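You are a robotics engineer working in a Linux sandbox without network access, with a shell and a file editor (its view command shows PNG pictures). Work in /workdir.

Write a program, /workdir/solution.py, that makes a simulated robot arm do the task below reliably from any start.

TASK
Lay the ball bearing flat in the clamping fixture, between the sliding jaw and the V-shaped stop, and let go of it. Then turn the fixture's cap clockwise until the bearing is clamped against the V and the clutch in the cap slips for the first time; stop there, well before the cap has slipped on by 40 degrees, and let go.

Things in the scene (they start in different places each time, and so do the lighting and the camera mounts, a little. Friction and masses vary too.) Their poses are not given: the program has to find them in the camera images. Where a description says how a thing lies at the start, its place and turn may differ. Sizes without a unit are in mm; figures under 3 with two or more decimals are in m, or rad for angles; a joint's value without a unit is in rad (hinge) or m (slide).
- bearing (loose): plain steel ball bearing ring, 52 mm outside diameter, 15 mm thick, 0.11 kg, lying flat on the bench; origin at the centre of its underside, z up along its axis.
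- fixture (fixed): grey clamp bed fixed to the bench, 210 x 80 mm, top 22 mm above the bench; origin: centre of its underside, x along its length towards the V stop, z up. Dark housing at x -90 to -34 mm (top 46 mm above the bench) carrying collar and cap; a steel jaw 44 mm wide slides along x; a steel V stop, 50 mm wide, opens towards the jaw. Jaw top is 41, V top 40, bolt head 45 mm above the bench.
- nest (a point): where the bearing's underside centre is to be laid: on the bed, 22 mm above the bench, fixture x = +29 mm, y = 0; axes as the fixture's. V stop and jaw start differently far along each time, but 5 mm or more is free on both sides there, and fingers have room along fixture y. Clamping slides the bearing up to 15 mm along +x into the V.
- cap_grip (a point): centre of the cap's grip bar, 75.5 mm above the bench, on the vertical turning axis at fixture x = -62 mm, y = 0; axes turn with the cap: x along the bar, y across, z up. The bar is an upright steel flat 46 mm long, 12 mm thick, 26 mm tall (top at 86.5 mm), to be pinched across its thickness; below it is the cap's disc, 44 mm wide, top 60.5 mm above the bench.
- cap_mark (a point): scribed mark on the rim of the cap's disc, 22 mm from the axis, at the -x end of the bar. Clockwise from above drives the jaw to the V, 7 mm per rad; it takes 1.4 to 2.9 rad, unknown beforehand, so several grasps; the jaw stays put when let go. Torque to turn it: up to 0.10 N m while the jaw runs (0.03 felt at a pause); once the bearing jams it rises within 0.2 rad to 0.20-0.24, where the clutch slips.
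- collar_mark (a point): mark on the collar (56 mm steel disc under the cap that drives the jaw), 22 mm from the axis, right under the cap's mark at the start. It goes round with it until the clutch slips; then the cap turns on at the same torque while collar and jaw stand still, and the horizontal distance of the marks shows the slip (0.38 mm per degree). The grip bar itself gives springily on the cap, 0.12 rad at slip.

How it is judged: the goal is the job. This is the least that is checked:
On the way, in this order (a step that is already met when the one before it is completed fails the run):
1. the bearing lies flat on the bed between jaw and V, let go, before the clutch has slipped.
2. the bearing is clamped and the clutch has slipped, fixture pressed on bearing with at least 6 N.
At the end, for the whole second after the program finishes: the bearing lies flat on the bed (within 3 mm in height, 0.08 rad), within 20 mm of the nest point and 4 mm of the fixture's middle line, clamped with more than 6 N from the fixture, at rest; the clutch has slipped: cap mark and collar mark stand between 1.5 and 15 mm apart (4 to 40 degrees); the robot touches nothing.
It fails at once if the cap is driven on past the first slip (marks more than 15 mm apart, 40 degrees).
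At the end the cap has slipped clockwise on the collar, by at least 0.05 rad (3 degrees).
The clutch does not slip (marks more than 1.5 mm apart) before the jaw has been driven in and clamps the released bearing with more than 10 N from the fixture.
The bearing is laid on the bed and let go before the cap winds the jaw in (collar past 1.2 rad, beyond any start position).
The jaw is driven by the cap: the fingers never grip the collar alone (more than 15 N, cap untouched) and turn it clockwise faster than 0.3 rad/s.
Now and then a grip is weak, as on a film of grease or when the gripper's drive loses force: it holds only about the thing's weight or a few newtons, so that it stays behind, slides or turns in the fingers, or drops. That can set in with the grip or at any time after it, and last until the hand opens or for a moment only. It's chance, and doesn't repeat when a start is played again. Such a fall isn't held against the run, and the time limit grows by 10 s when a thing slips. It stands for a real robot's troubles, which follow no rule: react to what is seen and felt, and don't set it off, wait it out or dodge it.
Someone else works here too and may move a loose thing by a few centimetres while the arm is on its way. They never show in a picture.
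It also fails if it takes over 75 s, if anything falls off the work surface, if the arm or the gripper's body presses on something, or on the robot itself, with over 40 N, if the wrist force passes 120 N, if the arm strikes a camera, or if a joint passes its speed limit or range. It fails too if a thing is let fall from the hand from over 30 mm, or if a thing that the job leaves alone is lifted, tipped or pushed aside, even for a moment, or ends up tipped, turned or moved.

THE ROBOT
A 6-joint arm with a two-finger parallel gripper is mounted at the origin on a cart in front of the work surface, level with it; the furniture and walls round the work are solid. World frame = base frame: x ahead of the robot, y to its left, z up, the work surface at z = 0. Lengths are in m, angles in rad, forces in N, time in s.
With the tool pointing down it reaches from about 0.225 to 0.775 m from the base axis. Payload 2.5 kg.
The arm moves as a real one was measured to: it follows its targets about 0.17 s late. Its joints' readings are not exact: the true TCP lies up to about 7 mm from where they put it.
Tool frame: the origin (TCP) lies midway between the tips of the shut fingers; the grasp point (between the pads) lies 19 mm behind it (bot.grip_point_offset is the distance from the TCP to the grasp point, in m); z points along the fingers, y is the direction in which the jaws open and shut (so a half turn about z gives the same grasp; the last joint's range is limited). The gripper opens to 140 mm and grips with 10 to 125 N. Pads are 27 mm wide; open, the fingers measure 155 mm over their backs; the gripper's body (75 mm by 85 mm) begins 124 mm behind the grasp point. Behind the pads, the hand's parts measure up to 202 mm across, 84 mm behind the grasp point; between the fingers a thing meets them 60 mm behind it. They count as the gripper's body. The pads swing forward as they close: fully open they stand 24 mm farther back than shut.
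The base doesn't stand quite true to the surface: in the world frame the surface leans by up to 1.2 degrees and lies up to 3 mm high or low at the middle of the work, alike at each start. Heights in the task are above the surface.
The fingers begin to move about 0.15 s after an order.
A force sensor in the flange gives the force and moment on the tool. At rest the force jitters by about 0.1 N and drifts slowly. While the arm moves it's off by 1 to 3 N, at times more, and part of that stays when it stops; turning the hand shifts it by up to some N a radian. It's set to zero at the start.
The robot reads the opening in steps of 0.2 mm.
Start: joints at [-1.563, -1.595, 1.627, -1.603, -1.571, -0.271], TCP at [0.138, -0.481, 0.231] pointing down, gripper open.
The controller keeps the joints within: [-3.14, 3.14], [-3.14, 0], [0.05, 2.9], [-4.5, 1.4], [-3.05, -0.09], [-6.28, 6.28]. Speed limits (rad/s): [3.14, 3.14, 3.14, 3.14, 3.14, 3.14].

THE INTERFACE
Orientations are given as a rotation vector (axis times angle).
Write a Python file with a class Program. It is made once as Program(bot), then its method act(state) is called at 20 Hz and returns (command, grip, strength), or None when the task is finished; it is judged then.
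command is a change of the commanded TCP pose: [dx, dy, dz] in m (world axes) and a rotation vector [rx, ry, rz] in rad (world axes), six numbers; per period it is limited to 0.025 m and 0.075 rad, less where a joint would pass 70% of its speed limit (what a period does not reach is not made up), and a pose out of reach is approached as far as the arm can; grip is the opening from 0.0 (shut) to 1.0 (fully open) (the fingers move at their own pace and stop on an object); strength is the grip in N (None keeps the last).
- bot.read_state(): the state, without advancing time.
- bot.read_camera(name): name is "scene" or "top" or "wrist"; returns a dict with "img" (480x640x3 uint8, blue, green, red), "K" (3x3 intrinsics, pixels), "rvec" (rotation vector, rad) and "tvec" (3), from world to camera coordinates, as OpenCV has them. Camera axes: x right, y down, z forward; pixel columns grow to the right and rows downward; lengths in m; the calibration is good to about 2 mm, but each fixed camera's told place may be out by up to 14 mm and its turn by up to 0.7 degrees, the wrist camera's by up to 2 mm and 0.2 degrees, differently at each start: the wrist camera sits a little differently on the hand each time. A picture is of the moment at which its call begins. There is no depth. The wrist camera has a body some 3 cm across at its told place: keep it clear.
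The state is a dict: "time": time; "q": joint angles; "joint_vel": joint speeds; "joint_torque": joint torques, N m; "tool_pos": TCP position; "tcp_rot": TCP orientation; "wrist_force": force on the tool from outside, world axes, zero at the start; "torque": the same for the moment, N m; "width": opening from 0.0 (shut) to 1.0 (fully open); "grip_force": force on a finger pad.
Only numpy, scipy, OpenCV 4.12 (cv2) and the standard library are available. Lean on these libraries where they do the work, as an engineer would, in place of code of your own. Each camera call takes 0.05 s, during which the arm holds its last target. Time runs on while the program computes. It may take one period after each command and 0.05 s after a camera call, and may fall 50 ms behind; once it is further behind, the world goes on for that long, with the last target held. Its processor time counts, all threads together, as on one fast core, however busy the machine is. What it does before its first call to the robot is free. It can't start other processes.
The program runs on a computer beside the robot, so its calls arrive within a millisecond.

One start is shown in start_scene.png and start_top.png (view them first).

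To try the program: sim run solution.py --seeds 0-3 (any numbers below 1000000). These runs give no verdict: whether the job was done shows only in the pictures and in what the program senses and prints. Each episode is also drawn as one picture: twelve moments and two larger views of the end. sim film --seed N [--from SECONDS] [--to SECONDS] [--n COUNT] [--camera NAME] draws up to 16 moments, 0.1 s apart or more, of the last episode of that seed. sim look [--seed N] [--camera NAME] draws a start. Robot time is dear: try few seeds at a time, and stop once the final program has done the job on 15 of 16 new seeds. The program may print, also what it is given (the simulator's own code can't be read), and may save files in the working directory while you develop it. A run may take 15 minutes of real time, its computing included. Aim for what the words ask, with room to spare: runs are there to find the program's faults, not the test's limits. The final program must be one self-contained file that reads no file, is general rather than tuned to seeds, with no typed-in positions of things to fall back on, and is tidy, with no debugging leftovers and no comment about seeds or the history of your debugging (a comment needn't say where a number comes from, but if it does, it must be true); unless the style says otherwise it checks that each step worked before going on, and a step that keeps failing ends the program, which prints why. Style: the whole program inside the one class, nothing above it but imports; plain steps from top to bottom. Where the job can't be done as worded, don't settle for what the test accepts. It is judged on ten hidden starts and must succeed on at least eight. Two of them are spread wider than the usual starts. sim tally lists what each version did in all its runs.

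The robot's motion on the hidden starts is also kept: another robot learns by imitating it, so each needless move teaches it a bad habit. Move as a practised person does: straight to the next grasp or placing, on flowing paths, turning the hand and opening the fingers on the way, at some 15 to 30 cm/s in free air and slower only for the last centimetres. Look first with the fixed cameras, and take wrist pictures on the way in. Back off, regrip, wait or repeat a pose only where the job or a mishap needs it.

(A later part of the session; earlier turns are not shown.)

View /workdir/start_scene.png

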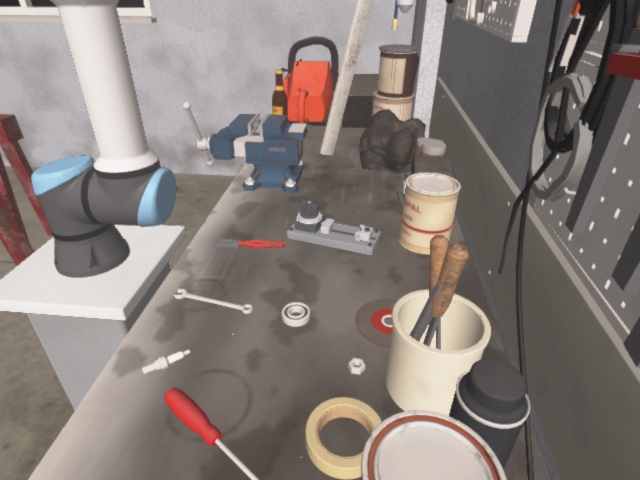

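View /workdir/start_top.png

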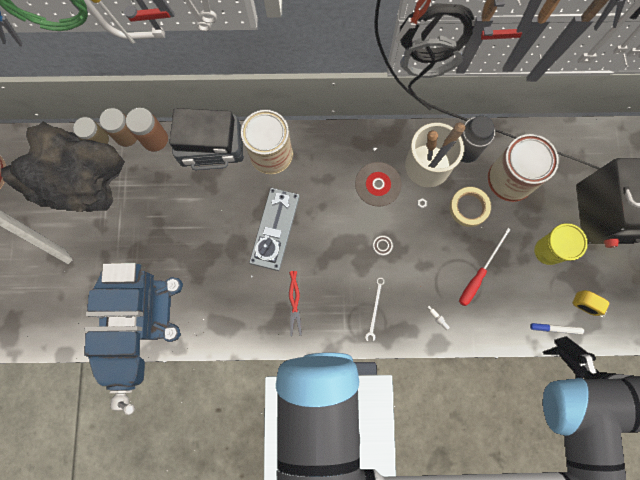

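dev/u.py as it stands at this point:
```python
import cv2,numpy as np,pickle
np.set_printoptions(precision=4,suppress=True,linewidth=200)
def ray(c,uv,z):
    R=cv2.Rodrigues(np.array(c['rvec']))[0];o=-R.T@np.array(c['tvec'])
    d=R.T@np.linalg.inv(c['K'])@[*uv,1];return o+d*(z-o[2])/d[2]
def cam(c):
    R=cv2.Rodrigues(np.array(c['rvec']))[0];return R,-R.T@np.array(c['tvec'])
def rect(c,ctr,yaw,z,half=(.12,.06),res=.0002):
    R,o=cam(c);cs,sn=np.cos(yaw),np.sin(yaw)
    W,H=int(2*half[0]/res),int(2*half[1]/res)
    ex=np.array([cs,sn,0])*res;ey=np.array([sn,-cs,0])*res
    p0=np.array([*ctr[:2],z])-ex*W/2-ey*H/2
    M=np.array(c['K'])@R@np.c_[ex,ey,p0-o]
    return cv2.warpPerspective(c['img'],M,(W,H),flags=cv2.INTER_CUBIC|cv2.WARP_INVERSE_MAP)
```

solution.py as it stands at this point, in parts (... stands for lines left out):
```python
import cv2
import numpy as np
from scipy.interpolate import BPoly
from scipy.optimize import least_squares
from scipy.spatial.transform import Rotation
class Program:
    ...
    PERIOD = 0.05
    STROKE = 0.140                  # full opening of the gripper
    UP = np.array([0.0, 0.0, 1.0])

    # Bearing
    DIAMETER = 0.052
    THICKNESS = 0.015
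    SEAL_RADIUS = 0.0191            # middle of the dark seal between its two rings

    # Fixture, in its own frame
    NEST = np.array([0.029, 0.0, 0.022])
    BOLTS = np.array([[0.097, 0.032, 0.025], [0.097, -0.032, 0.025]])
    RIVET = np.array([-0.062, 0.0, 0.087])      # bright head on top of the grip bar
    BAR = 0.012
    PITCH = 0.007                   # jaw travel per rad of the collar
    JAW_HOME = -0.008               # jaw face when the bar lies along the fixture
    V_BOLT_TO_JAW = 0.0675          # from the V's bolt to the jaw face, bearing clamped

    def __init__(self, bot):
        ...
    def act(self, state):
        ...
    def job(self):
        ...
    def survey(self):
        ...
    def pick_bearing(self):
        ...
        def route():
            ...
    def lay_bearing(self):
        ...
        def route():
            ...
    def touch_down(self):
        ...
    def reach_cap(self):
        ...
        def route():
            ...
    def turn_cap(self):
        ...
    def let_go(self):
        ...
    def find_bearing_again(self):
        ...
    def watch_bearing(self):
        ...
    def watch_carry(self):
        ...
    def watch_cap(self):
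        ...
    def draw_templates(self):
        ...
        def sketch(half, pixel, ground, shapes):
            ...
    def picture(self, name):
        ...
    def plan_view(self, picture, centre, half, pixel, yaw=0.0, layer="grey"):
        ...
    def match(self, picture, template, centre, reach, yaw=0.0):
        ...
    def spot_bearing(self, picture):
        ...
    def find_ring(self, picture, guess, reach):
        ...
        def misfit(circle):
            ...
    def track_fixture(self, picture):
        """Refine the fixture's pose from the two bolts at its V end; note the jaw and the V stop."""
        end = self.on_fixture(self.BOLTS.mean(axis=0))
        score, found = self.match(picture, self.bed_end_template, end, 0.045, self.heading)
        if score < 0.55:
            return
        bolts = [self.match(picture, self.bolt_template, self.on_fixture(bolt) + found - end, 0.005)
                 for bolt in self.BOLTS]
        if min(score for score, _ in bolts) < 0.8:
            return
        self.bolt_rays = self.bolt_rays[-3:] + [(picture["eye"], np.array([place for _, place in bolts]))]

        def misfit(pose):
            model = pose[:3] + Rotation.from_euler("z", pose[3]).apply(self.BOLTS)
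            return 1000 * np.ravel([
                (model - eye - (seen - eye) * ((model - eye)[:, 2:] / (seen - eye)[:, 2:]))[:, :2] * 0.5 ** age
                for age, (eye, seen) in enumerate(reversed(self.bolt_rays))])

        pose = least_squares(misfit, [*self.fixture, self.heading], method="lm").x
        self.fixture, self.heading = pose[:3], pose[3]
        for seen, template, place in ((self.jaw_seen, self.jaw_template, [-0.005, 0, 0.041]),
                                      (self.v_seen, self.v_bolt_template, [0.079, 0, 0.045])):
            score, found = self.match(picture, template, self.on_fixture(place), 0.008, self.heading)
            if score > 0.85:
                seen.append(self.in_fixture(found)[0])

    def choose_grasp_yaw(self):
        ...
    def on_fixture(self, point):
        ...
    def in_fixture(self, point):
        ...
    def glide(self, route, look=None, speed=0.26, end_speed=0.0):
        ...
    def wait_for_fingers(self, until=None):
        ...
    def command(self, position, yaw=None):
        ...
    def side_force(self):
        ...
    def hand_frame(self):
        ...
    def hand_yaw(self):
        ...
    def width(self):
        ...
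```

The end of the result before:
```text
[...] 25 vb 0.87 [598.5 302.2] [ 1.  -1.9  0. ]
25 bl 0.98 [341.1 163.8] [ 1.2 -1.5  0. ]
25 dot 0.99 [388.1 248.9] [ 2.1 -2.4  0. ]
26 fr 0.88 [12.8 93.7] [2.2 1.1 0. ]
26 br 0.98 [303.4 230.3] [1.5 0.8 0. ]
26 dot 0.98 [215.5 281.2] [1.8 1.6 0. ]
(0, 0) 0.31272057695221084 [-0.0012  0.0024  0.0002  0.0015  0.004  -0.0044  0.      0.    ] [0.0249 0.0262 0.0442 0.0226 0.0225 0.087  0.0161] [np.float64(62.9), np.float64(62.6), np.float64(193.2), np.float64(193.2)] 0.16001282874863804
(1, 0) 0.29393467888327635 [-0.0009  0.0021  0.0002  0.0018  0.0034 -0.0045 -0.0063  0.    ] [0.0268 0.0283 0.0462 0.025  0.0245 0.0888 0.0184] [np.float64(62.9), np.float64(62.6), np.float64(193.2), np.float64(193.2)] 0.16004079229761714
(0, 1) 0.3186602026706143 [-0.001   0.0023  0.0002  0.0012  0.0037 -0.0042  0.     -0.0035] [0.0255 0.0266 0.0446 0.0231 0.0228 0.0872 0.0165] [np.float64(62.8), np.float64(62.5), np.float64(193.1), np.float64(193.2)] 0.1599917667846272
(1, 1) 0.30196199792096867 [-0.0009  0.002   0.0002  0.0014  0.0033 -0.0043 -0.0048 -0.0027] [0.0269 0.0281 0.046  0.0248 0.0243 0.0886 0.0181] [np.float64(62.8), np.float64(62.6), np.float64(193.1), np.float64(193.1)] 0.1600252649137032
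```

```bash
cd /workdir; sed -i 's/\[\[0.097, 0.032, 0.025\], \[0.097, -0.032, 0.025\]\]/[[0.0967, 0.0314, 0.025], [0.0967, -0.0314, 0.025]]/; s/0, 32, /0, 31.4, /g; s/0, -32, /0, -31.4, /g; s/SEAL_RADIUS = 0.0191 /SEAL_RADIUS = 0.0193 /; s/for score, _ in bolts) < 0.8:/for score, _ in bolts) < 0.9:/' solution.py
cat > dev/wrap_tail.py <<'E'


import pickle as _pk, time as _tm
class _Bot:
    def __init__(s,b): s.b=b; s.pics=[]
    def read_state(s): return s.b.read_state()
    def read_camera(s,n):
        st=s.b.read_state(); c=s.b.read_camera(n); s.pics.append(dict(c,st=st,name=n)); return c
_Base=Program
class Program(_Base):
    def __init__(s,bot):
        s.log=[]; s.ev=[]; super().__init__(_Bot(bot))
    def find_ring(s,*a,**k):
        r=super().find_ring(*a,**k); s.ev.append(('ring',s.state['time'],len(s.bot.pics)-1,r)); return r
    def phase(s):
        g=s.steps; n=[]
        while g is not None and hasattr(g,'gi_code'): n.append(g.gi_code.co_name); g=g.gi_yieldfrom
        return '/'.join(n[1:])
    def act(s,st):
        t=_tm.process_time()
        try: r=super().act(st)
        except Exception:
            import traceback; print(traceback.format_exc()); r=None
        ex={k:np.array(getattr(s,k)) for k in ('fixture','heading','bearing','held','rivet','grasp_yaw','jaw_seen','v_seen','finger_shift','bar_seen') if hasattr(s,k)}
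        s.log.append(dict(st,aim=s.aim.copy(),aim_yaw=s.aim_yaw,cmd=r,phase=s.phase(),cpu=_tm.process_time()-t,side=s.side_force() if s.free_forces else np.zeros(3),**ex))
        if r is None:
            s.bot.read_camera('wrist'); s.bot.read_camera('scene')
            name='%04d'%(abs(float(np.ravel(s.bot.pics[0]['tvec'])[0]))*1e7%10000)
            _pk.dump((s.bot.pics,s.log,s.ev),open(f'/workdir/data/run_{name}.pkl','wb')); print('log',name)
        return r
E
cat > dev/probe_tail.py <<'E'
_B2=Program
class Program(_B2):
    probed=False
    def wait_for_fingers(s,until=None):
        if not s.probed:
            s.probed=True; o=s.opening; s.opening=.07; a=s.aim.copy()
            for _ in range(6): yield s.command(a)
            f=s.state['wrist_force'][2]
            while s.state['wrist_force'][2]<f+2 and s.aim[2]>a[2]-.015: yield s.command(s.aim-[0,0,.0003])
            print('probe: gap under open tips',a[2]-s.state['tool_pos'][2],'bearing',s.bearing)
            for _ in range(8): yield s.command(a)
            s.opening=o
        yield from super().wait_for_fingers(until)
E
cat solution.py dev/wrap_tail.py dev/probe_tail.py > dev/w.py; sim run dev/w.py --seeds 0-1
```

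```text
seed 0: ran (16.6 s, 0.15 s of it while the program computed)
  peaks (forces smoothed over 0.04 s; joint_speed as a share of its limit): {'wrist_N': 11.22, 'joint_speed': 0.34}
  printed:
    probe: gap under open tips 0.0040225416555877 bearing [ 0.50011794 -0.25483032  0.01716099]
    to go 2.577444074835092 [np.float64(-0.004601302503049421), np.float64(-0.004487443566322367), np.float64(-0.004277678418159474), np.float64(-0.004323523807525696), np.float64(-0.004333746242523178)] [np.float64(0.08121827533841128), np.float64(0.08120836228132247), np.float64(0.08117295704782015), np.float64(0.08122441989183418), np.float64(0.08120361967384818)]
    log 9146
seed 1: ran (15.71 s, 0.16 s of it while the program computed)
  peaks (forces smoothed over 0.04 s; joint_speed as a share of its limit): {'wrist_N': 10.14, 'joint_speed': 0.33}
  printed:
    probe: gap under open tips 0.0038401394236907724 bearing [ 0.49835788 -0.08495023  0.01533308]
    to go 2.1905633194105936 [np.float64(-0.009413632021844417), np.float64(0.0011106552720069728), np.float64(-0.004671755498647762), np.float64(-0.004544140624999941), np.float64(-0.004290503603219889)] [np.float64(0.07823189863562585), np.float64(0.07828980261087422), np.float64(0.07824872523546228), np.float64(0.07832037341594703), np.float64(0.07835687482357032)]
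    log 4710
seed 0 drawn, picture: /workdir/pics/film_5_0.png
seed 1 drawn, picture: /workdir/pics/film_5_1.png
2 run
```

View /workdir/pics/film_5_0.png

```bash
cd /workdir; python3 -c "import matplotlib" ; cat > dev/show.py <<'E'
from u import *
import sys
P,L,E=pickle.load(open(f'/workdir/data/run_{sys.argv[1]}.pkl','rb'))
t0,t1,k=[float(a) for a in sys.argv[2:5]]
from scipy.spatial.transform import Rotation as Ro
np.set_printoptions(precision=1)
for i,l in enumerate(L):
    if t0<=l['time']<=t1 and i%k==0:
        x=Ro.from_rotvec(l['tcp_rot']).apply([1,0,0]);y=np.arctan2(x[1],x[0]);y=l['aim_yaw']+np.angle(np.exp(1j*(y-l['aim_yaw'])))
        print('%5.2f'%l['time'],l['phase'][-22:].ljust(22),l['tool_pos']*1e3,(l['aim']-l['tool_pos'])*1e3,'yaw %.3f %.3f'%(y,l['aim_yaw']),'w %.1f g %.0f'%(l['width']*140,l['grip_force']),'F',np.r_[l['side'][:2],l['wrist_force'][2]],'Tz %.3f'%l['torque'][2],'cpu%d'%(l['cpu']*1e3))
if len(sys.argv)>5:
  for e in E:
    if t0<=e[1]<=t1:
        l=[l for l in L if l['time']>=e[1]][0]
        print(round(e[1],2),e[2],None if e[3] is None else (e[3][0]*1e3,round(float(e[3][1]),2)),'fix',l['fixture']*1e3,round(float(l['heading']),3),'held',l.get('held',np.zeros(1))*1e3,'riv',l.get('rivet',np.zeros(1))*1e3)
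E
python3 dev/show.py 9146 0 11 3 e; python3 dev/show.py 9146 11 17 1
```

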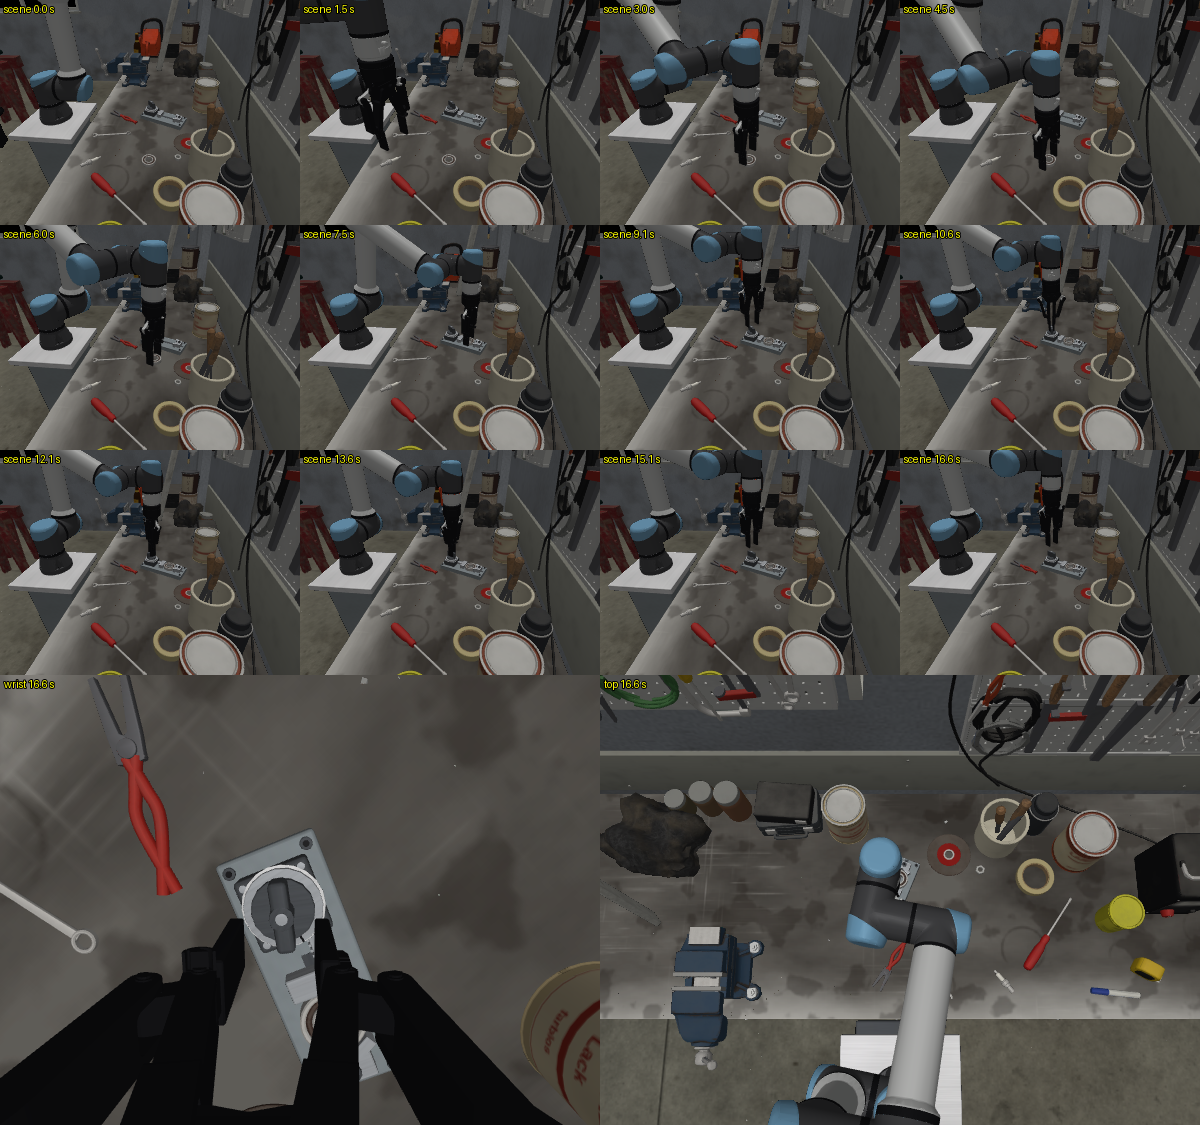

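```text
 0.00 pick_bearing/glide     [ 137.6 -480.7  231.2] [ 4.7  2.9 -0.9] yaw -1.292 -1.260 w 140.0 g 0 F [0. 0. 0.] Tz 0.000 cpu400
 0.35 pick_bearing/glide     [ 140.4 -479.   230.6] [23.3 14.4 -4.7] yaw -1.272 -1.120 w 140.0 g 0 F [-0.9  0.5  0.6] Tz 0.003 cpu1
 0.55 pick_bearing/glide     [ 160.8 -466.7  226.5] [39.6 24.7 -8.7] yaw -1.143 -0.946 w 92.7 g 0 F [-2.5 -0.6 -0.9] Tz 0.010 cpu0
 0.70 pick_bearing/glide     [ 189.3 -449.5  220.4] [ 54.5  34.2 -13.1] yaw -1.001 -0.748 w 69.9 g 0 F [-2.9 -0.4  0.2] Tz 0.014 cpu14
 0.90 pick_bearing/glide     [ 231.6 -423.6  210.4] [ 44.5  28.2 -11.8] yaw -0.805 -0.598 w 69.9 g 0 F [-1.8 -0.3 -0. ] Tz 0.008 cpu1
 1.10 pick_bearing/glide     [ 275.7 -396.3  198.6] [ 43.3  27.4 -13. ] yaw -0.606 -0.469 w 69.9 g 0 F [-0.5  0.6 -0.5] Tz 0.028 cpu1
 1.25 pick_bearing/glide     [ 307.  -377.2  189.4] [ 49.2  31.1 -16.6] yaw -0.506 -0.438 w 69.9 g 0 F [-1.  -0.   0.1] Tz 0.037 cpu1
 1.45 pick_bearing/glide     [ 349.  -351.   175.1] [ 38.1  25.7 -16.4] yaw -0.442 -0.332 w 69.9 g 0 F [-0.8 -1.   0.3] Tz 0.030 cpu1
 1.60 pick_bearing/glide     [ 377.  -332.6  163.3] [ 44.1  28.7 -21.6] yaw -0.364 -0.134 w 69.9 g 0 F [-0.6  0.6  0.1] Tz 0.036 cpu24
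 1.80 pick_bearing/glide     [ 411.4 -310.6  146.7] [ 34.3  21.9 -20.4] yaw -0.189 0.016 w 69.9 g 0 F [-0.6 -0.  -0. ] Tz 0.033 cpu2
 2.00 pick_bearing/glide     [ 445.  -289.6  126.1] [ 27.7  17.3 -23.6] yaw 0.012 0.167 w 69.9 g 0 F [ 0.1  0.  -0.2] Tz 0.071 cpu0
 2.15 pick_bearing/glide     [ 465.2 -277.2  109.4] [ 19.6  12.3 -23.4] yaw 0.124 0.172 w 69.9 g 0 F [-0.2  0.6 -0.5] Tz 0.072 cpu2
 2.35 pick_bearing/glide     [ 482.1 -266.7   89.3] [  9.8   5.7 -17.7] yaw 0.163 0.055 w 69.9 g 0 F [ 0.1 -0.4  0.1] Tz 0.073 cpu2
 2.50 pick_bearing/glide     [ 489.4 -262.5   76.3] [  7.4   4.6 -22. ] yaw 0.088 -0.143 w 69.9 g 0 F [-0.4 -0.2  0.2] Tz 0.058 cpu20
 2.70 pick_bearing/glide     [ 495.5 -258.9   59.3] [  3.4   2.3 -18.5] yaw -0.088 -0.288 w 69.9 g 0 F [-0.   0.4 -0.4] Tz 0.046 cpu1
 2.90 pick_bearing/glide     [ 498.6 -256.8   41. ] [  1.4   1.3 -21.3] yaw -0.274 -0.382 w 69.9 g 0 F [ 0.3 -0.4  0.1] Tz 0.035 cpu0
 3.05 pick_bearing/glide     [ 499.7 -255.9   26.1] [  0.4   0.6 -16.7] yaw -0.355 -0.408 w 69.9 g 0 F [ 0.2 -0.5  0.1] Tz 0.021 cpu0
 3.25 pick_bearing/glide     [ 500.  -255.3   11.7] [ 0.1  0.3 -6.6] yaw -0.400 -0.417 w 69.9 g 0 F [ 0.1 -0.3  0.3] Tz 0.032 cpu0
 3.40 aring/wait_for_fingers [ 500.  -255.     6.8] [ 0.1  0.1 -1.7] yaw -0.413 -0.418 w 69.9 g 0 F [-0.3 -0.1  0. ] Tz 0.031 cpu0
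 3.55 aring/wait_for_fingers [ 500.1 -254.9    5.3] [ 0.   0.  -0.3] yaw -0.417 -0.418 w 69.9 g 0 F [-0.1 -0.   0.2] Tz 0.043 cpu0
 3.70 aring/wait_for_fingers [ 500.1 -254.9    5.1] [ 0.   0.  -0.6] yaw -0.418 -0.418 w 69.9 g 0 F [-0.3  0.1  0.1] Tz 0.040 cpu0
 3.85 aring/wait_for_fingers [ 500.1 -254.9    4.7] [-0.   0.  -1.1] yaw -0.418 -0.418 w 69.9 g 0 F [-0.3 -0.   0.2] Tz 0.033 cpu0
 4.00 aring/wait_for_fingers [ 500.1 -254.9    3.9] [-0.  -0.  -1.2] yaw -0.418 -0.418 w 69.9 g 0 F [-0.6  0.3 -0. ] Tz 0.036 cpu0
 4.15 aring/wait_for_fingers [ 500.1 -254.9    3. ] [-0.   0.  -1.2] yaw -0.418 -0.418 w 69.9 g 0 F [-0.4  0.4  0.3] Tz 0.036 cpu1
 4.30 aring/wait_for_fingers [ 500.1 -254.9    2.1] [-0.  -0.  -1.2] yaw -0.418 -0.418 w 69.9 g 0 F [0.1 0.  0.2] Tz 0.036 cpu0
 4.45 aring/wait_for_fingers [ 500.1 -254.9    1.2] [-0.   0.  -1.2] yaw -0.418 -0.418 w 69.9 g 1 F [-0.1  0.2  0.7] Tz 0.032 cpu0
 4.60 aring/wait_for_fingers [ 500.1 -254.9    1.4] [ 0.  -0.   3.6] yaw -0.418 -0.418 w 69.9 g 0 F [ 0.2  0.1 -0.7] Tz 0.040 cpu0
 4.75 aring/wait_for_fingers [ 500.2 -254.9    4.3] [-0.1  0.   0.8] yaw -0.418 -0.418 w 69.9 g 0 F [ 0.  -0.5  0.4] Tz 0.031 cpu0
 4.90 ngers/wait_for_fingers [ 500.1 -254.9    5. ] [-0.   0.   0.1] yaw -0.418 -0.418 w 69.9 g 0 F [ 0.1  0.  -0.4] Tz 0.021 cpu0
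 5.05 ngers/wait_for_fingers [ 500.1 -254.9    5.1] [-0.  0.  0.] yaw -0.418 -0.418 w 69.9 g 0 F [-0.3 -0.1 -0.2] Tz 0.036 cpu0
 5.20 ngers/wait_for_fingers [ 500.3 -255.1    5.4] [-0.2  0.2 -0.4] yaw -0.418 -0.418 w 49.1 g 40 F [-0.7 -0.1  4.2] Tz 0.035 cpu0
 5.35 lay_bearing/glide      [ 500.2 -255.     5.6] [-0.1  0.1 10. ] yaw -0.418 -0.420 w 49.1 g 40 F [ 0.1  0.1 -0.8] Tz 0.026 cpu3
 5.55 lay_bearing/glide      [ 500.1 -254.6   18.2] [ 1.3  7.8 36. ] yaw -0.420 -0.421 w 49.1 g 40 F [ 0.4 -0.3 -0.6] Tz 0.041 cpu1
 5.70 lay_bearing/glide      [ 501.2 -249.1   42.6] [ 7.8 41.3 31.9] yaw -0.421 -0.421 w 49.1 g 40 F [-0.3 -1.8 -0.8] Tz 0.037 cpu0
 5.90 lay_bearing/glide      [ 508.3 -214.3   70. ] [10.5 50.7  9.6] yaw -0.422 -0.422 w 49.1 g 40 F [-0.5 -2.5  0. ] Tz 0.035 cpu2
 6.05 lay_bearing/glide      [ 516.3 -177.8   77.4] [15.3 64.5  3.2] yaw -0.422 -0.422 w 49.1 g 40 F [-0.3 -0.9 -0.6] Tz 0.033 cpu17
 6.25 lay_bearing/glide      [ 528.4 -128.1   80.2] [13.8 52.3 -0.9] yaw -0.422 -0.422 w 49.1 g 40 F [-0.7 -0.5 -0.7] Tz 0.029 cpu1
 6.45 lay_bearing/glide      [542.7 -76.8  78.8] [14.8 49.3 -5.9] yaw -0.421 -0.422 w 49.1 g 40 F [-0.1  0.9 -1.2] Tz 0.028 cpu3
 6.60 lay_bearing/glide      [553.5 -41.8  74.7] [ 14.2  42.8 -17.7] yaw -0.422 -0.422 w 49.1 g 40 F [-0.1 -0.4 -0.9] Tz 0.018 cpu1
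 6.80 lay_bearing/glide      [565.   -5.5  59.6] [ -0.4  14.1 -20.4] yaw -0.418 -0.397 w 49.1 g 40 F [ 0.5  0.4 -0.4] Tz 0.036 cpu0
 6.95 lay_bearing/glide      [565.    5.6  44.6] [ -1.5   3.7 -14. ] yaw -0.403 -0.387 w 49.1 g 40 F [-0.2  0.4 -0.8] Tz 0.022 cpu21
 7.15 lay_bearing/touch_down [563.7   9.   33. ] [-0.3  0.3 -4.6] yaw -0.390 -0.385 w 49.1 g 40 F [ 0.1  0.1 -0.9] Tz 0.028 cpu1
 7.30 lay_bearing/touch_down [563.3   9.2  29.3] [ 0.   0.  -2.5] yaw -0.386 -0.385 w 49.1 g 40 F [ 0.3 -0.1 -1.2] Tz 0.021 cpu0
 7.45 lay_bearing/touch_down [563.3   9.3  27.4] [ 0.1 -0.  -2. ] yaw -0.386 -0.385 w 49.1 g 40 F [ 0.4 -0.2 -0.9] Tz 0.017 cpu0
 7.60 lay_bearing/touch_down [563.3   9.3  25.9] [ 0.1 -0.  -2. ] yaw -0.385 -0.385 w 49.1 g 40 F [ 0.3  0.  -0.9] Tz 0.025 cpu0
 7.75 ngers/wait_for_fingers [563.8   9.2  25.5] [-0.4  0.   0. ] yaw -0.385 -0.385 w 49.1 g 41 F [-2.1  0.5  9. ] Tz 0.079 cpu0
 7.90 reach_cap/glide        [563.5   9.2  25.5] [-0.1  0.   1.8] yaw -0.385 -0.385 w 59.0 g 0 F [ 0.2  0.4 -0.1] Tz 0.028 cpu1
 8.05 reach_cap/glide        [563.2   9.3  26.8] [ 0.1 -0.  21.1] yaw -0.385 -0.385 w 68.1 g 0 F [ 0.4  0.5 -1.1] Tz 0.043 cpu0
 8.25 reach_cap/glide        [563.2   9.3  44.9] [-0.3  0.1 38. ] yaw -0.386 -0.415 w 68.1 g 0 F [ 0.1 -0.5 -1.5] Tz 0.029 cpu0
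 8.40 reach_cap/glide        [563.3   9.3  72. ] [-12.4   4.9  46.9] yaw -0.407 -0.587 w 68.1 g 0 F [ 0.4 -0.4 -0.2] Tz 0.036 cpu23
 8.60 reach_cap/glide        [555.2  12.5 108.3] [-31.4  12.6  15.8] yaw -0.539 -0.737 w 68.1 g 0 F [ 1.5 -1.1  0.3] Tz 0.022 cpu0
 8.80 reach_cap/glide        [524.   25.3 122. ] [-35.5  14.6  -8.3] yaw -0.727 -0.855 w 45.0 g 0 F [0.4 0.3 0.2] Tz 0.016 cpu0
 8.95 reach_cap/glide        [499.2  35.6 116.8] [-20.9   8.6 -28. ] yaw -0.821 -0.889 w 45.0 g 0 F [-1.9 -0.4  0.6] Tz 0.003 cpu2
 9.15 reach_cap/glide        [481.2  43.1  93.5] [ -3.    1.6 -18.2] yaw -0.879 -0.900 w 45.0 g 0 F [-0.   0.2  0.3] Tz 0.009 cpu1
 9.30 reach_cap/glide        [478.7  44.4  80. ] [ -0.4   0.5 -11.2] yaw -0.895 -0.905 w 45.0 g 0 F [-0.  -0.2 -0.4] Tz 0.014 cpu19
 9.50 ngers/wait_for_fingers [478.3  44.8  70.9] [-0.   0.1 -2.7] yaw -0.903 -0.905 w 45.0 g 0 F [-0.2  0.  -0.4] Tz 0.012 cpu0
 9.65 ngers/wait_for_fingers [478.3  44.9  68.7] [ 0.   0.  -0.5] yaw -0.905 -0.905 w 35.1 g 0 F [-0.1 -0.5  0.2] Tz 0.012 cpu0
 9.80 ngers/wait_for_fingers [478.5  45.1  68.5] [-0.2 -0.1 -0.3] yaw -0.905 -0.905 w 9.9 g 44 F [-0.7  1.5  4.5] Tz 0.001 cpu0
 9.95 turn_cap               [478.5  45.1  68.5] [-0.3 -0.  -0.3] yaw -0.905 -0.985 w 9.9 g 44 F [-0.8  1.3  5.2] Tz 0.006 cpu1
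10.10 turn_cap               [478.5  45.1  68.5] [-0.3  0.1 -0.3] yaw -0.958 -1.105 w 9.9 g 43 F [0.6 1.5 4.4] Tz 0.109 cpu0
10.25 turn_cap               [478.6  45.3  68.5] [-0.3  0.1 -0.3] yaw -1.063 -1.225 w 9.9 g 43 F [1.2 1.4 2.9] Tz 0.104 cpu0
10.40 turn_cap               [478.8  45.4  68.6] [-0.2  0.1 -0.4] yaw -1.181 -1.345 w 9.9 g 43 F [2.6 1.4 1.9] Tz 0.111 cpu0
10.55 turn_cap               [479.1  45.5  68.6] [-0.1  0.1 -0.4] yaw -1.300 -1.465 w 9.9 g 43 F [3. 1. 2.] Tz 0.083 cpu0
10.70 turn_cap               [479.4  45.7  68.5] [-0.1  0.1 -0.3] yaw -1.420 -1.585 w 9.9 g 43 F [2.9 0.5 2.5] Tz 0.106 cpu0
10.85 turn_cap               [479.7  45.7  68.5] [-0.2  0.  -0.3] yaw -1.540 -1.705 w 9.9 g 43 F [1.5 0.3 1.9] Tz 0.095 cpu1
11.00 turn_cap               [480.   45.7  68.5] [-0.2  0.  -0.3] yaw -1.660 -1.825 w 9.9 g 43 F [2.4 0.3 1.3] Tz 0.113 cpu0
0.4 1 None fix [542.7  17.8   0. ] -0.422 held [0.] riv [0.]
0.7 2 None fix [542.7  17.8   0. ] -0.422 held [0.] riv [0.]
1.0 3 None fix [542.7  17.8   0. ] -0.422 held [0.] riv [0.]
1.3 4 (array([ 500.8, -253.8,   13.4]), 0.02) fix [542.7  17.8   0. ] -0.422 held [0.] riv [0.]
1.6 5 (array([ 500.6, -254.5,   14.5]), 0.02) fix [542.7  17.8   0. ] -0.422 held [0.] riv [0.]
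1.9 6 (array([ 500.3, -255.3,   15.2]), 0.02) fix [542.7  17.8   0. ] -0.422 held [0.] riv [0.]
2.2 7 (array([ 500.2, -256. ,   15.9]), 0.02) fix [542.7  17.8   0. ] -0.422 held [0.] riv [0.]
2.5 8 (array([ 500.1, -255.8,   16.1]), 0.02) fix [542.7  17.8   0. ] -0.422 held [0.] riv [0.]
2.8 9 (array([ 500. , -255.2,   16.7]), 0.02) fix [542.7  17.8   0. ] -0.422 held [0.] riv [0.]
3.1 10 (array([ 500.1, -254.8,   17.2]), 0.03) fix [542.7  17.8   0. ] -0.422 held [0.] riv [0.]
5.45 11 (array([ 499.5, -254.5,   18.8]), 0.02) fix [542.7  17.8   0. ] -0.422 held [ -0.5  -0.  -10.2] riv [0.]
5.75 12 (array([ 502., -243.,   62.]), 0.02) fix [542.7  17.8   0. ] -0.422 held [ -0.5  -0.  -10.3] riv [0.]
6.05 13 (array([ 515.9, -177.6,   87.7]), 0.02) fix [542.7  17.8   0. ] -0.422 held [ -0.4  -0.  -10.3] riv [0.]
6.35 14 (array([ 534.8, -102.5,   90.3]), 0.02) fix [542.7  17.8   0. ] -0.422 held [ -0.5  -0.  -10.3] riv [0.]
6.65 15 (array([556.6, -30.5,  82.4]), 0.01) fix [535.9  20.7  -0.8] -0.384 held [ -0.6  -0.  -10.2] riv [0.]
6.95 16 (array([564.5,   5.9,  54.7]), 0.02) fix [535.8  20.3   0.2] -0.383 held [ -0.6  -0.1 -10.1] riv [0.]
8.1 17 (array([563.5,   9.1,  37.7]), 0.03) fix [535.8  20.3   0.4] -0.383 held [ -0.6  -0.1 -10.1] riv [478.3  43.5  87.2]
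8.4 18 (array([563.6,   9.2,  37. ]), 0.03) fix [535.9  20.3   0.1] -0.383 held [ -0.6  -0.1 -10.1] riv [478.3  43.5  87.2]
8.7 19 (array([564.1,   9.6,  36.6]), 0.03) fix [536.3  20.5   0.5] -0.383 held [ -0.6  -0.1 -10.1] riv [477.8  44.4  87.2]
9.0 20 (array([565.1,   9.8,  37.4]), 0.03) fix [536.3  20.5   0.5] -0.383 held [ -0.6  -0.1 -10.1] riv [478.3  44.8  87.2]
9.3 21 (array([565.2,   9.9,  37.9]), 0.03) fix [536.3  20.5   0.5] -0.383 held [ -0.6  -0.1 -10.1] riv [478.3  45.   87.2]
11.00 turn_cap               [480.   45.7  68.5] [-0.2  0.  -0.3] yaw -1.660 -1.825 w 9.9 g 43 F [2.4 0.3 1.3] Tz 0.113 cpu0
11.05 turn_cap               [480.   45.7  68.5] [-0.1  0.  -0.3] yaw -1.700 -1.865 w 9.9 g 43 F [2.6 0.4 1.9] Tz 0.100 cpu1
11.10 turn_cap               [480.1  45.7  68.5] [-0.1  0.  -0.3] yaw -1.740 -1.905 w 9.9 g 43 F [ 2.1 -0.6  1.5] Tz 0.110 cpu0
11.15 turn_cap               [480.2  45.7  68.5] [-0.2  0.  -0.3] yaw -1.780 -1.945 w 9.9 g 43 F [1.7 0.1 1.2] Tz 0.108 cpu0
11.20 turn_cap               [480.3  45.7  68.5] [-0.2  0.1 -0.3] yaw -1.820 -1.985 w 9.9 g 43 F [1.7 0.4 1.3] Tz 0.105 cpu0
11.25 turn_cap               [480.4  45.7  68.6] [-0.2  0.1 -0.4] yaw -1.860 -2.025 w 9.9 g 43 F [ 2.  -0.1  1.7] Tz 0.108 cpu1
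11.30 turn_cap               [480.5  45.7  68.5] [-0.2  0.1 -0.3] yaw -1.900 -2.065 w 9.9 g 43 F [ 1.9 -0.5  1.8] Tz 0.104 cpu1
11.35 turn_cap               [480.6  45.7  68.6] [-0.2  0.1 -0.4] yaw -1.940 -2.105 w 9.9 g 43 F [ 1.8 -0.3  1.4] Tz 0.113 cpu1
11.40 turn_cap               [480.7  45.7  68.6] [-0.2  0.  -0.4] yaw -1.980 -2.145 w 9.9 g 43 F [ 2.2 -0.8  1.4] Tz 0.103 cpu0
11.45 turn_cap               [480.7  45.6  68.6] [-0.2  0.  -0.3] yaw -2.020 -2.185 w 9.9 g 43 F [ 2.2 -0.8  0.6] Tz 0.114 cpu0
11.50 turn_cap               [480.9  45.6  68.6] [-0.2  0.  -0.4] yaw -2.060 -2.225 w 9.9 g 43 F [ 2.2 -0.7  0.2] Tz 0.125 cpu0
11.55 turn_cap               [480.9  45.6  68.6] [-0.2  0.  -0.3] yaw -2.100 -2.265 w 9.9 g 43 F [ 2.5 -0.5  1. ] Tz 0.117 cpu0
11.60 turn_cap               [481.   45.5  68.6] [-0.2  0.1 -0.4] yaw -2.140 -2.305 w 9.9 g 43 F [ 1.9 -1.   1.2] Tz 0.128 cpu0
11.65 turn_cap               [481.1  45.5  68.6] [-0.2  0.1 -0.4] yaw -2.180 -2.345 w 9.9 g 43 F [ 2.5 -1.   1.5] Tz 0.126 cpu0
11.70 turn_cap               [481.2  45.4  68.6] [-0.2  0.1 -0.4] yaw -2.220 -2.385 w 9.9 g 43 F [ 2.1 -1.5  0.9] Tz 0.126 cpu0
11.75 turn_cap               [481.3  45.4  68.6] [-0.2  0.  -0.4] yaw -2.260 -2.425 w 9.9 g 43 F [ 2.3 -2.1  1.1] Tz 0.134 cpu0
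11.80 turn_cap               [481.4  45.3  68.6] [-0.2  0.1 -0.4] yaw -2.300 -2.465 w 9.9 g 43 F [ 2.2 -1.3  1.3] Tz 0.142 cpu0
11.85 turn_cap               [481.4  45.3  68.6] [-0.2  0.  -0.4] yaw -2.340 -2.505 w 9.9 g 43 F [ 1.6 -2.   1.4] Tz 0.133 cpu0
11.90 turn_cap               [481.5  45.2  68.6] [-0.2  0.  -0.3] yaw -2.380 -2.545 w 9.9 g 43 F [ 2.3 -1.9  1. ] Tz 0.133 cpu0
11.95 turn_cap               [481.6  45.1  68.6] [-0.2 -0.  -0.4] yaw -2.420 -2.585 w 9.9 g 43 F [ 2.4 -1.9  0.8] Tz 0.134 cpu0
12.00 turn_cap               [481.7  45.1  68.6] [-0.2 -0.  -0.4] yaw -2.460 -2.625 w 9.9 g 43 F [ 1.6 -1.9  1.1] Tz 0.133 cpu0
12.05 turn_cap               [481.7  45.   68.6] [-0.2  0.  -0.4] yaw -2.500 -2.665 w 9.9 g 43 F [ 1.  -1.4  1. ] Tz 0.133 cpu0
12.10 turn_cap               [481.8  44.9  68.6] [-0.3  0.  -0.4] yaw -2.540 -2.705 w 9.9 g 43 F [ 1.1 -1.7  1.2] Tz 0.141 cpu0
12.15 turn_cap               [481.9  44.9  68.6] [-0.2  0.  -0.4] yaw -2.580 -2.745 w 9.9 g 43 F [ 1.6 -1.7  1.5] Tz 0.147 cpu0
12.20 turn_cap               [481.9  44.8  68.5] [-0.3  0.  -0.3] yaw -2.620 -2.785 w 9.9 g 43 F [ 1.2 -1.7  2.2] Tz 0.143 cpu0
12.25 turn_cap               [482.   44.7  68.5] [-0.3  0.  -0.3] yaw -2.660 -2.825 w 9.9 g 43 F [ 1.  -1.   1.7] Tz 0.147 cpu0
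12.30 turn_cap               [482.   44.6  68.5] [-0.3  0.1 -0.3] yaw -2.700 -2.865 w 9.9 g 43 F [ 0.6 -1.3  1.3] Tz 0.163 cpu0
12.35 turn_cap               [482.1  44.5  68.5] [-0.3  0.1 -0.3] yaw -2.740 -2.905 w 9.9 g 43 F [ 1.2 -1.5  1.5] Tz 0.157 cpu0
12.40 turn_cap               [482.1  44.5  68.5] [-0.3  0.1 -0.3] yaw -2.780 -2.945 w 9.9 g 43 F [ 0.3 -1.6  1.3] Tz 0.155 cpu0
12.45 turn_cap               [482.2  44.4  68.6] [-0.4  0.1 -0.4] yaw -2.820 -2.985 w 9.9 g 43 F [ 0.2 -2.   2. ] Tz 0.169 cpu0
12.50 turn_cap               [482.2  44.3  68.5] [-0.4  0.1 -0.3] yaw -2.860 -3.025 w 9.9 g 43 F [ 1.1 -1.7  1.6] Tz 0.178 cpu1
12.55 turn_cap               [482.2  44.2  68.6] [-0.4  0.1 -0.3] yaw -2.900 -3.065 w 9.9 g 43 F [ 0.8 -1.9  2. ] Tz 0.176 cpu0
12.60 turn_cap               [482.3  44.2  68.6] [-0.3  0.1 -0.4] yaw -2.940 -3.105 w 9.9 g 43 F [ 1.3 -2.   1.8] Tz 0.164 cpu0
12.65 turn_cap               [482.3  44.1  68.5] [-0.3  0.1 -0.3] yaw -2.980 -3.145 w 9.9 g 43 F [ 1.  -2.2  1.7] Tz 0.178 cpu0
12.70 turn_cap               [482.3  44.   68.5] [-0.3  0.1 -0.3] yaw -3.020 -3.185 w 9.9 g 43 F [ 0.7 -2.7  1.5] Tz 0.179 cpu0
12.75 turn_cap               [482.3  43.9  68.5] [-0.3  0.1 -0.3] yaw -3.060 -3.225 w 9.9 g 43 F [-0.1 -2.6  2.2] Tz 0.173 cpu0
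12.80 turn_cap               [482.4  43.8  68.5] [-0.3  0.1 -0.3] yaw -3.100 -3.265 w 9.9 g 43 F [ 0.2 -2.2  1.9] Tz 0.197 cpu0
12.85 turn_cap               [482.4  43.7  68.5] [-0.4  0.1 -0.3] yaw -3.141 -3.305 w 9.9 g 43 F [-0.3 -2.5  2.1] Tz 0.182 cpu0
12.90 turn_cap               [482.4  43.6  68.5] [-0.4  0.1 -0.3] yaw -3.180 -3.345 w 9.9 g 43 F [-0.  -2.3  1.9] Tz 0.193 cpu0
12.95 turn_cap               [482.4  43.5  68.5] [-0.4  0.1 -0.3] yaw -3.220 -3.385 w 9.9 g 43 F [-0.1 -2.8  2.2] Tz 0.187 cpu0
13.00 turn_cap               [482.4  43.4  68.5] [-0.4  0.1 -0.3] yaw -3.260 -3.425 w 9.9 g 43 F [ 0.2 -2.7  2.1] Tz 0.207 cpu0
13.05 turn_cap               [482.4  43.3  68.5] [-0.4  0.1 -0.3] yaw -3.300 -3.465 w 9.9 g 43 F [ 0.1 -2.6  2.2] Tz 0.196 cpu0
13.10 turn_cap               [482.4  43.2  68.5] [-0.4  0.1 -0.3] yaw -3.341 -3.505 w 9.9 g 43 F [-0.  -1.8  1.6] Tz 0.196 cpu1
13.15 turn_cap               [482.4  43.1  68.5] [-0.4  0.1 -0.3] yaw -3.380 -3.545 w 9.9 g 43 F [ 0.3 -2.4  2.1] Tz 0.199 cpu0
13.20 turn_cap               [482.4  43.   68.5] [-0.4  0.1 -0.3] yaw -3.420 -3.585 w 9.9 g 43 F [-0.4 -2.1  2.8] Tz 0.266 cpu0
13.25 turn_cap               [482.3  42.9  68.5] [-0.4  0.1 -0.3] yaw -3.460 -3.625 w 9.9 g 43 F [-0.7 -2.1  2.5] Tz 0.300 cpu1
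13.30 turn_cap               [482.3  42.9  68.5] [-0.4  0.1 -0.3] yaw -3.500 -3.665 w 9.9 g 43 F [-0.5 -2.4  2.1] Tz 0.342 cpu0
13.35 turn_cap               [482.3  42.8  68.5] [-0.4  0.1 -0.3] yaw -3.540 -3.705 w 9.9 g 43 F [-0.5 -2.1  3.2] Tz 0.351 cpu0
13.40 turn_cap               [482.3  42.7  68.5] [-0.4  0.1 -0.3] yaw -3.580 -3.745 w 9.9 g 43 F [-1.2 -1.9  2.9] Tz 0.333 cpu0
13.45 turn_cap               [482.3  42.6  68.5] [-0.4  0.1 -0.3] yaw -3.620 -3.785 w 9.9 g 43 F [-1.4 -1.5  3.7] Tz 0.348 cpu0
13.50 turn_cap               [482.2  42.5  68.5] [-0.4  0.1 -0.3] yaw -3.660 -3.825 w 9.9 g 43 F [-1.3 -1.8  3.1] Tz 0.343 cpu0
13.55 turn_cap               [482.2  42.4  68.5] [-0.5  0.1 -0.3] yaw -3.700 -3.865 w 9.9 g 43 F [-1.3 -1.8  3. ] Tz 0.364 cpu0
13.60 turn_cap               [482.1  42.3  68.5] [-0.5  0.2 -0.3] yaw -3.740 -3.905 w 9.9 g 43 F [-1.4 -2.1  2.9] Tz 0.358 cpu0
13.65 turn_cap               [482.1  42.3  68.5] [-0.4  0.2 -0.3] yaw -3.780 -3.905 w 9.9 g 43 F [-1.6 -2.   2.8] Tz 0.364 cpu0
13.70 turn_cap               [482.   42.2  68.5] [-0.4  0.3 -0.3] yaw -3.820 -3.905 w 9.9 g 43 F [-1.1 -2.1  3.1] Tz 0.350 cpu0
13.75 turn_cap               [482.   42.1  68.5] [-0.3  0.4 -0.3] yaw -3.853 -3.905 w 9.9 g 43 F [-1.4 -1.9  3.4] Tz 0.349 cpu0
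13.80 turn_cap               [482.   42.1  68.5] [-0.3  0.4 -0.3] yaw -3.874 -3.905 w 9.9 g 43 F [-1.5 -2.4  3.6] Tz 0.366 cpu0
13.85 turn_cap               [481.9  42.   68.5] [-0.3  0.5 -0.3] yaw -3.887 -3.905 w 9.9 g 43 F [-1.4 -1.9  3.5] Tz 0.359 cpu0
13.90 turn_cap               [481.9  42.   68.5] [-0.3  0.5 -0.3] yaw -3.895 -3.905 w 9.9 g 43 F [-1.6 -1.9  3.6] Tz 0.352 cpu0
13.95 turn_cap               [481.9  42.   68.5] [-0.2  0.5 -0.3] yaw -3.900 -3.905 w 9.9 g 43 F [-1.9 -1.7  3.5] Tz 0.357 cpu0
14.00 turn_cap               [481.9  42.   68.5] [-0.3  0.5 -0.3] yaw -3.902 -3.905 w 9.9 g 43 F [-1.3 -1.7  3.5] Tz 0.355 cpu0
14.05 turn_cap               [481.9  42.   68.5] [-0.3  0.5 -0.3] yaw -3.903 -3.905 w 9.9 g 43 F [-1.8 -1.6  3.4] Tz 0.365 cpu0
14.10 turn_cap               [481.9  42.   68.5] [-0.3  0.5 -0.3] yaw -3.904 -3.905 w 9.9 g 43 F [-1.7 -1.7  3.8] Tz 0.369 cpu0
14.15 ngers/wait_for_fingers [481.9  42.   68.5] [-0.2  0.5 -0.3] yaw -3.905 -3.905 w 9.9 g 43 F [-1.6 -1.5  3.5] Tz 0.371 cpu0
14.20 ngers/wait_for_fingers [481.9  42.   68.5] [-0.3  0.5 -0.3] yaw -3.905 -3.905 w 9.9 g 43 F [-1.3 -1.7  3.3] Tz 0.358 cpu0
14.25 ngers/wait_for_fingers [481.9  42.   68.5] [-0.2  0.5 -0.3] yaw -3.905 -3.905 w 9.9 g 43 F [-1.6 -1.8  3.7] Tz 0.362 cpu0
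14.30 ngers/wait_for_fingers [481.9  42.   68.5] [-0.3  0.5 -0.3] yaw -3.905 -3.905 w 9.9 g 43 F [-1.3 -1.7  3.4] Tz 0.356 cpu0
14.35 ngers/wait_for_fingers [481.6  42.3  68.3] [ 0.   0.2 -0.1] yaw -3.905 -3.905 w 19.8 g 0 F [-0.3  0.8 -0.3] Tz 0.095 cpu1
14.40 let_go/glide           [481.7  42.5  68.2] [0.  0.  1.7] yaw -3.905 -3.905 w 32.3 g 0 F [ 0.3  0.5 -0.3] Tz 0.103 cpu0
14.45 let_go/glide           [481.7  42.5  68.2] [-0.   0.   5.2] yaw -3.905 -3.905 w 36.9 g 0 F [-0.1  0.5 -0.1] Tz 0.115 cpu1
14.50 let_go/glide           [481.6  42.5  68.5] [ 0.1 -0.  10.2] yaw -3.905 -3.905 w 36.9 g 0 F [ 0.1  0.9 -0.4] Tz 0.106 cpu1
14.55 let_go/glide           [481.5  42.5  69.5] [ 0.1 -0.  16.2] yaw -3.905 -3.905 w 36.9 g 0 F [-0.1  0.5 -0.9] Tz 0.101 cpu1
14.60 let_go/glide           [481.5  42.5  71.7] [ 0.2 -0.  22.6] yaw -3.905 -3.905 w 36.9 g 0 F [ 0.2  0.9 -1.1] Tz 0.111 cpu1
14.65 let_go/glide           [481.5  42.5  75.4] [ 0.2 -0.  26.5] yaw -3.905 -3.905 w 36.9 g 0 F [-0.   0.4 -1.4] Tz 0.104 cpu0
14.70 let_go/glide           [481.5  42.5  80.6] [ 0.2 -0.  27.3] yaw -3.905 -3.905 w 36.9 g 0 F [ 0.2  0.4 -1.2] Tz 0.103 cpu1
14.75 let_go/glide           [481.7  42.5  87. ] [ 0.  -0.  25.7] yaw -3.905 -3.905 w 36.9 g 0 F [-0.1  0.2 -0.6] Tz 0.103 cpu0
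14.80 let_go/glide           [481.8  42.5  93.7] [-0.1  0.  22.8] yaw -3.905 -3.905 w 36.9 g 0 F [-0.   0.2  0.1] Tz 0.101 cpu0
14.85 let_go/glide           [481.9  42.4 100.1] [-0.2  0.  19.5] yaw -3.905 -3.905 w 36.9 g 0 F [-0.1  0.3 -0.3] Tz 0.105 cpu0
14.90 let_go/glide           [482.   42.4 105.8] [-0.3  0.1 16.3] yaw -3.905 -3.905 w 36.9 g 0 F [-0.4  0.2 -0.2] Tz 0.108 cpu0
14.95 let_go/glide           [481.9  42.4 110.7] [-0.3  0.1 13.4] yaw -3.905 -3.905 w 36.9 g 0 F [-0.2  0.4 -0.2] Tz 0.107 cpu2
15.00 let_go/glide           [481.9  42.4 114.7] [-0.2  0.1 10.9] yaw -3.905 -3.905 w 36.9 g 0 F [-0.2  0.3 -0.3] Tz 0.103 cpu0
15.05 let_go/glide           [481.9  42.5 118.1] [-0.2  0.   8.8] yaw -3.905 -3.905 w 36.9 g 0 F [-0.   0.   0.5] Tz 0.102 cpu0
15.10 let_go/glide           [481.8  42.5 120.8] [-0.2  0.   7.1] yaw -3.905 -3.905 w 36.9 g 0 F [0.2 1.  0.2] Tz 0.107 cpu0
15.15 let_go/glide           [481.8  42.5 123. ] [-0.1  0.   5.2] yaw -3.905 -3.905 w 36.9 g 0 F [-0.6  0.6 -0.4] Tz 0.095 cpu1
15.20                        [481.8  42.5 124.8] [-0.1  0.   3.4] yaw -3.905 -3.905 w 36.9 g 0 F [-0.   0.1 -0.1] Tz 0.102 cpu1
Traceback (most recent call last):
  File "<string>", line 1, in <module>
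    import matplotlib
ModuleNotFoundError: No module named 'matplotlib'
```

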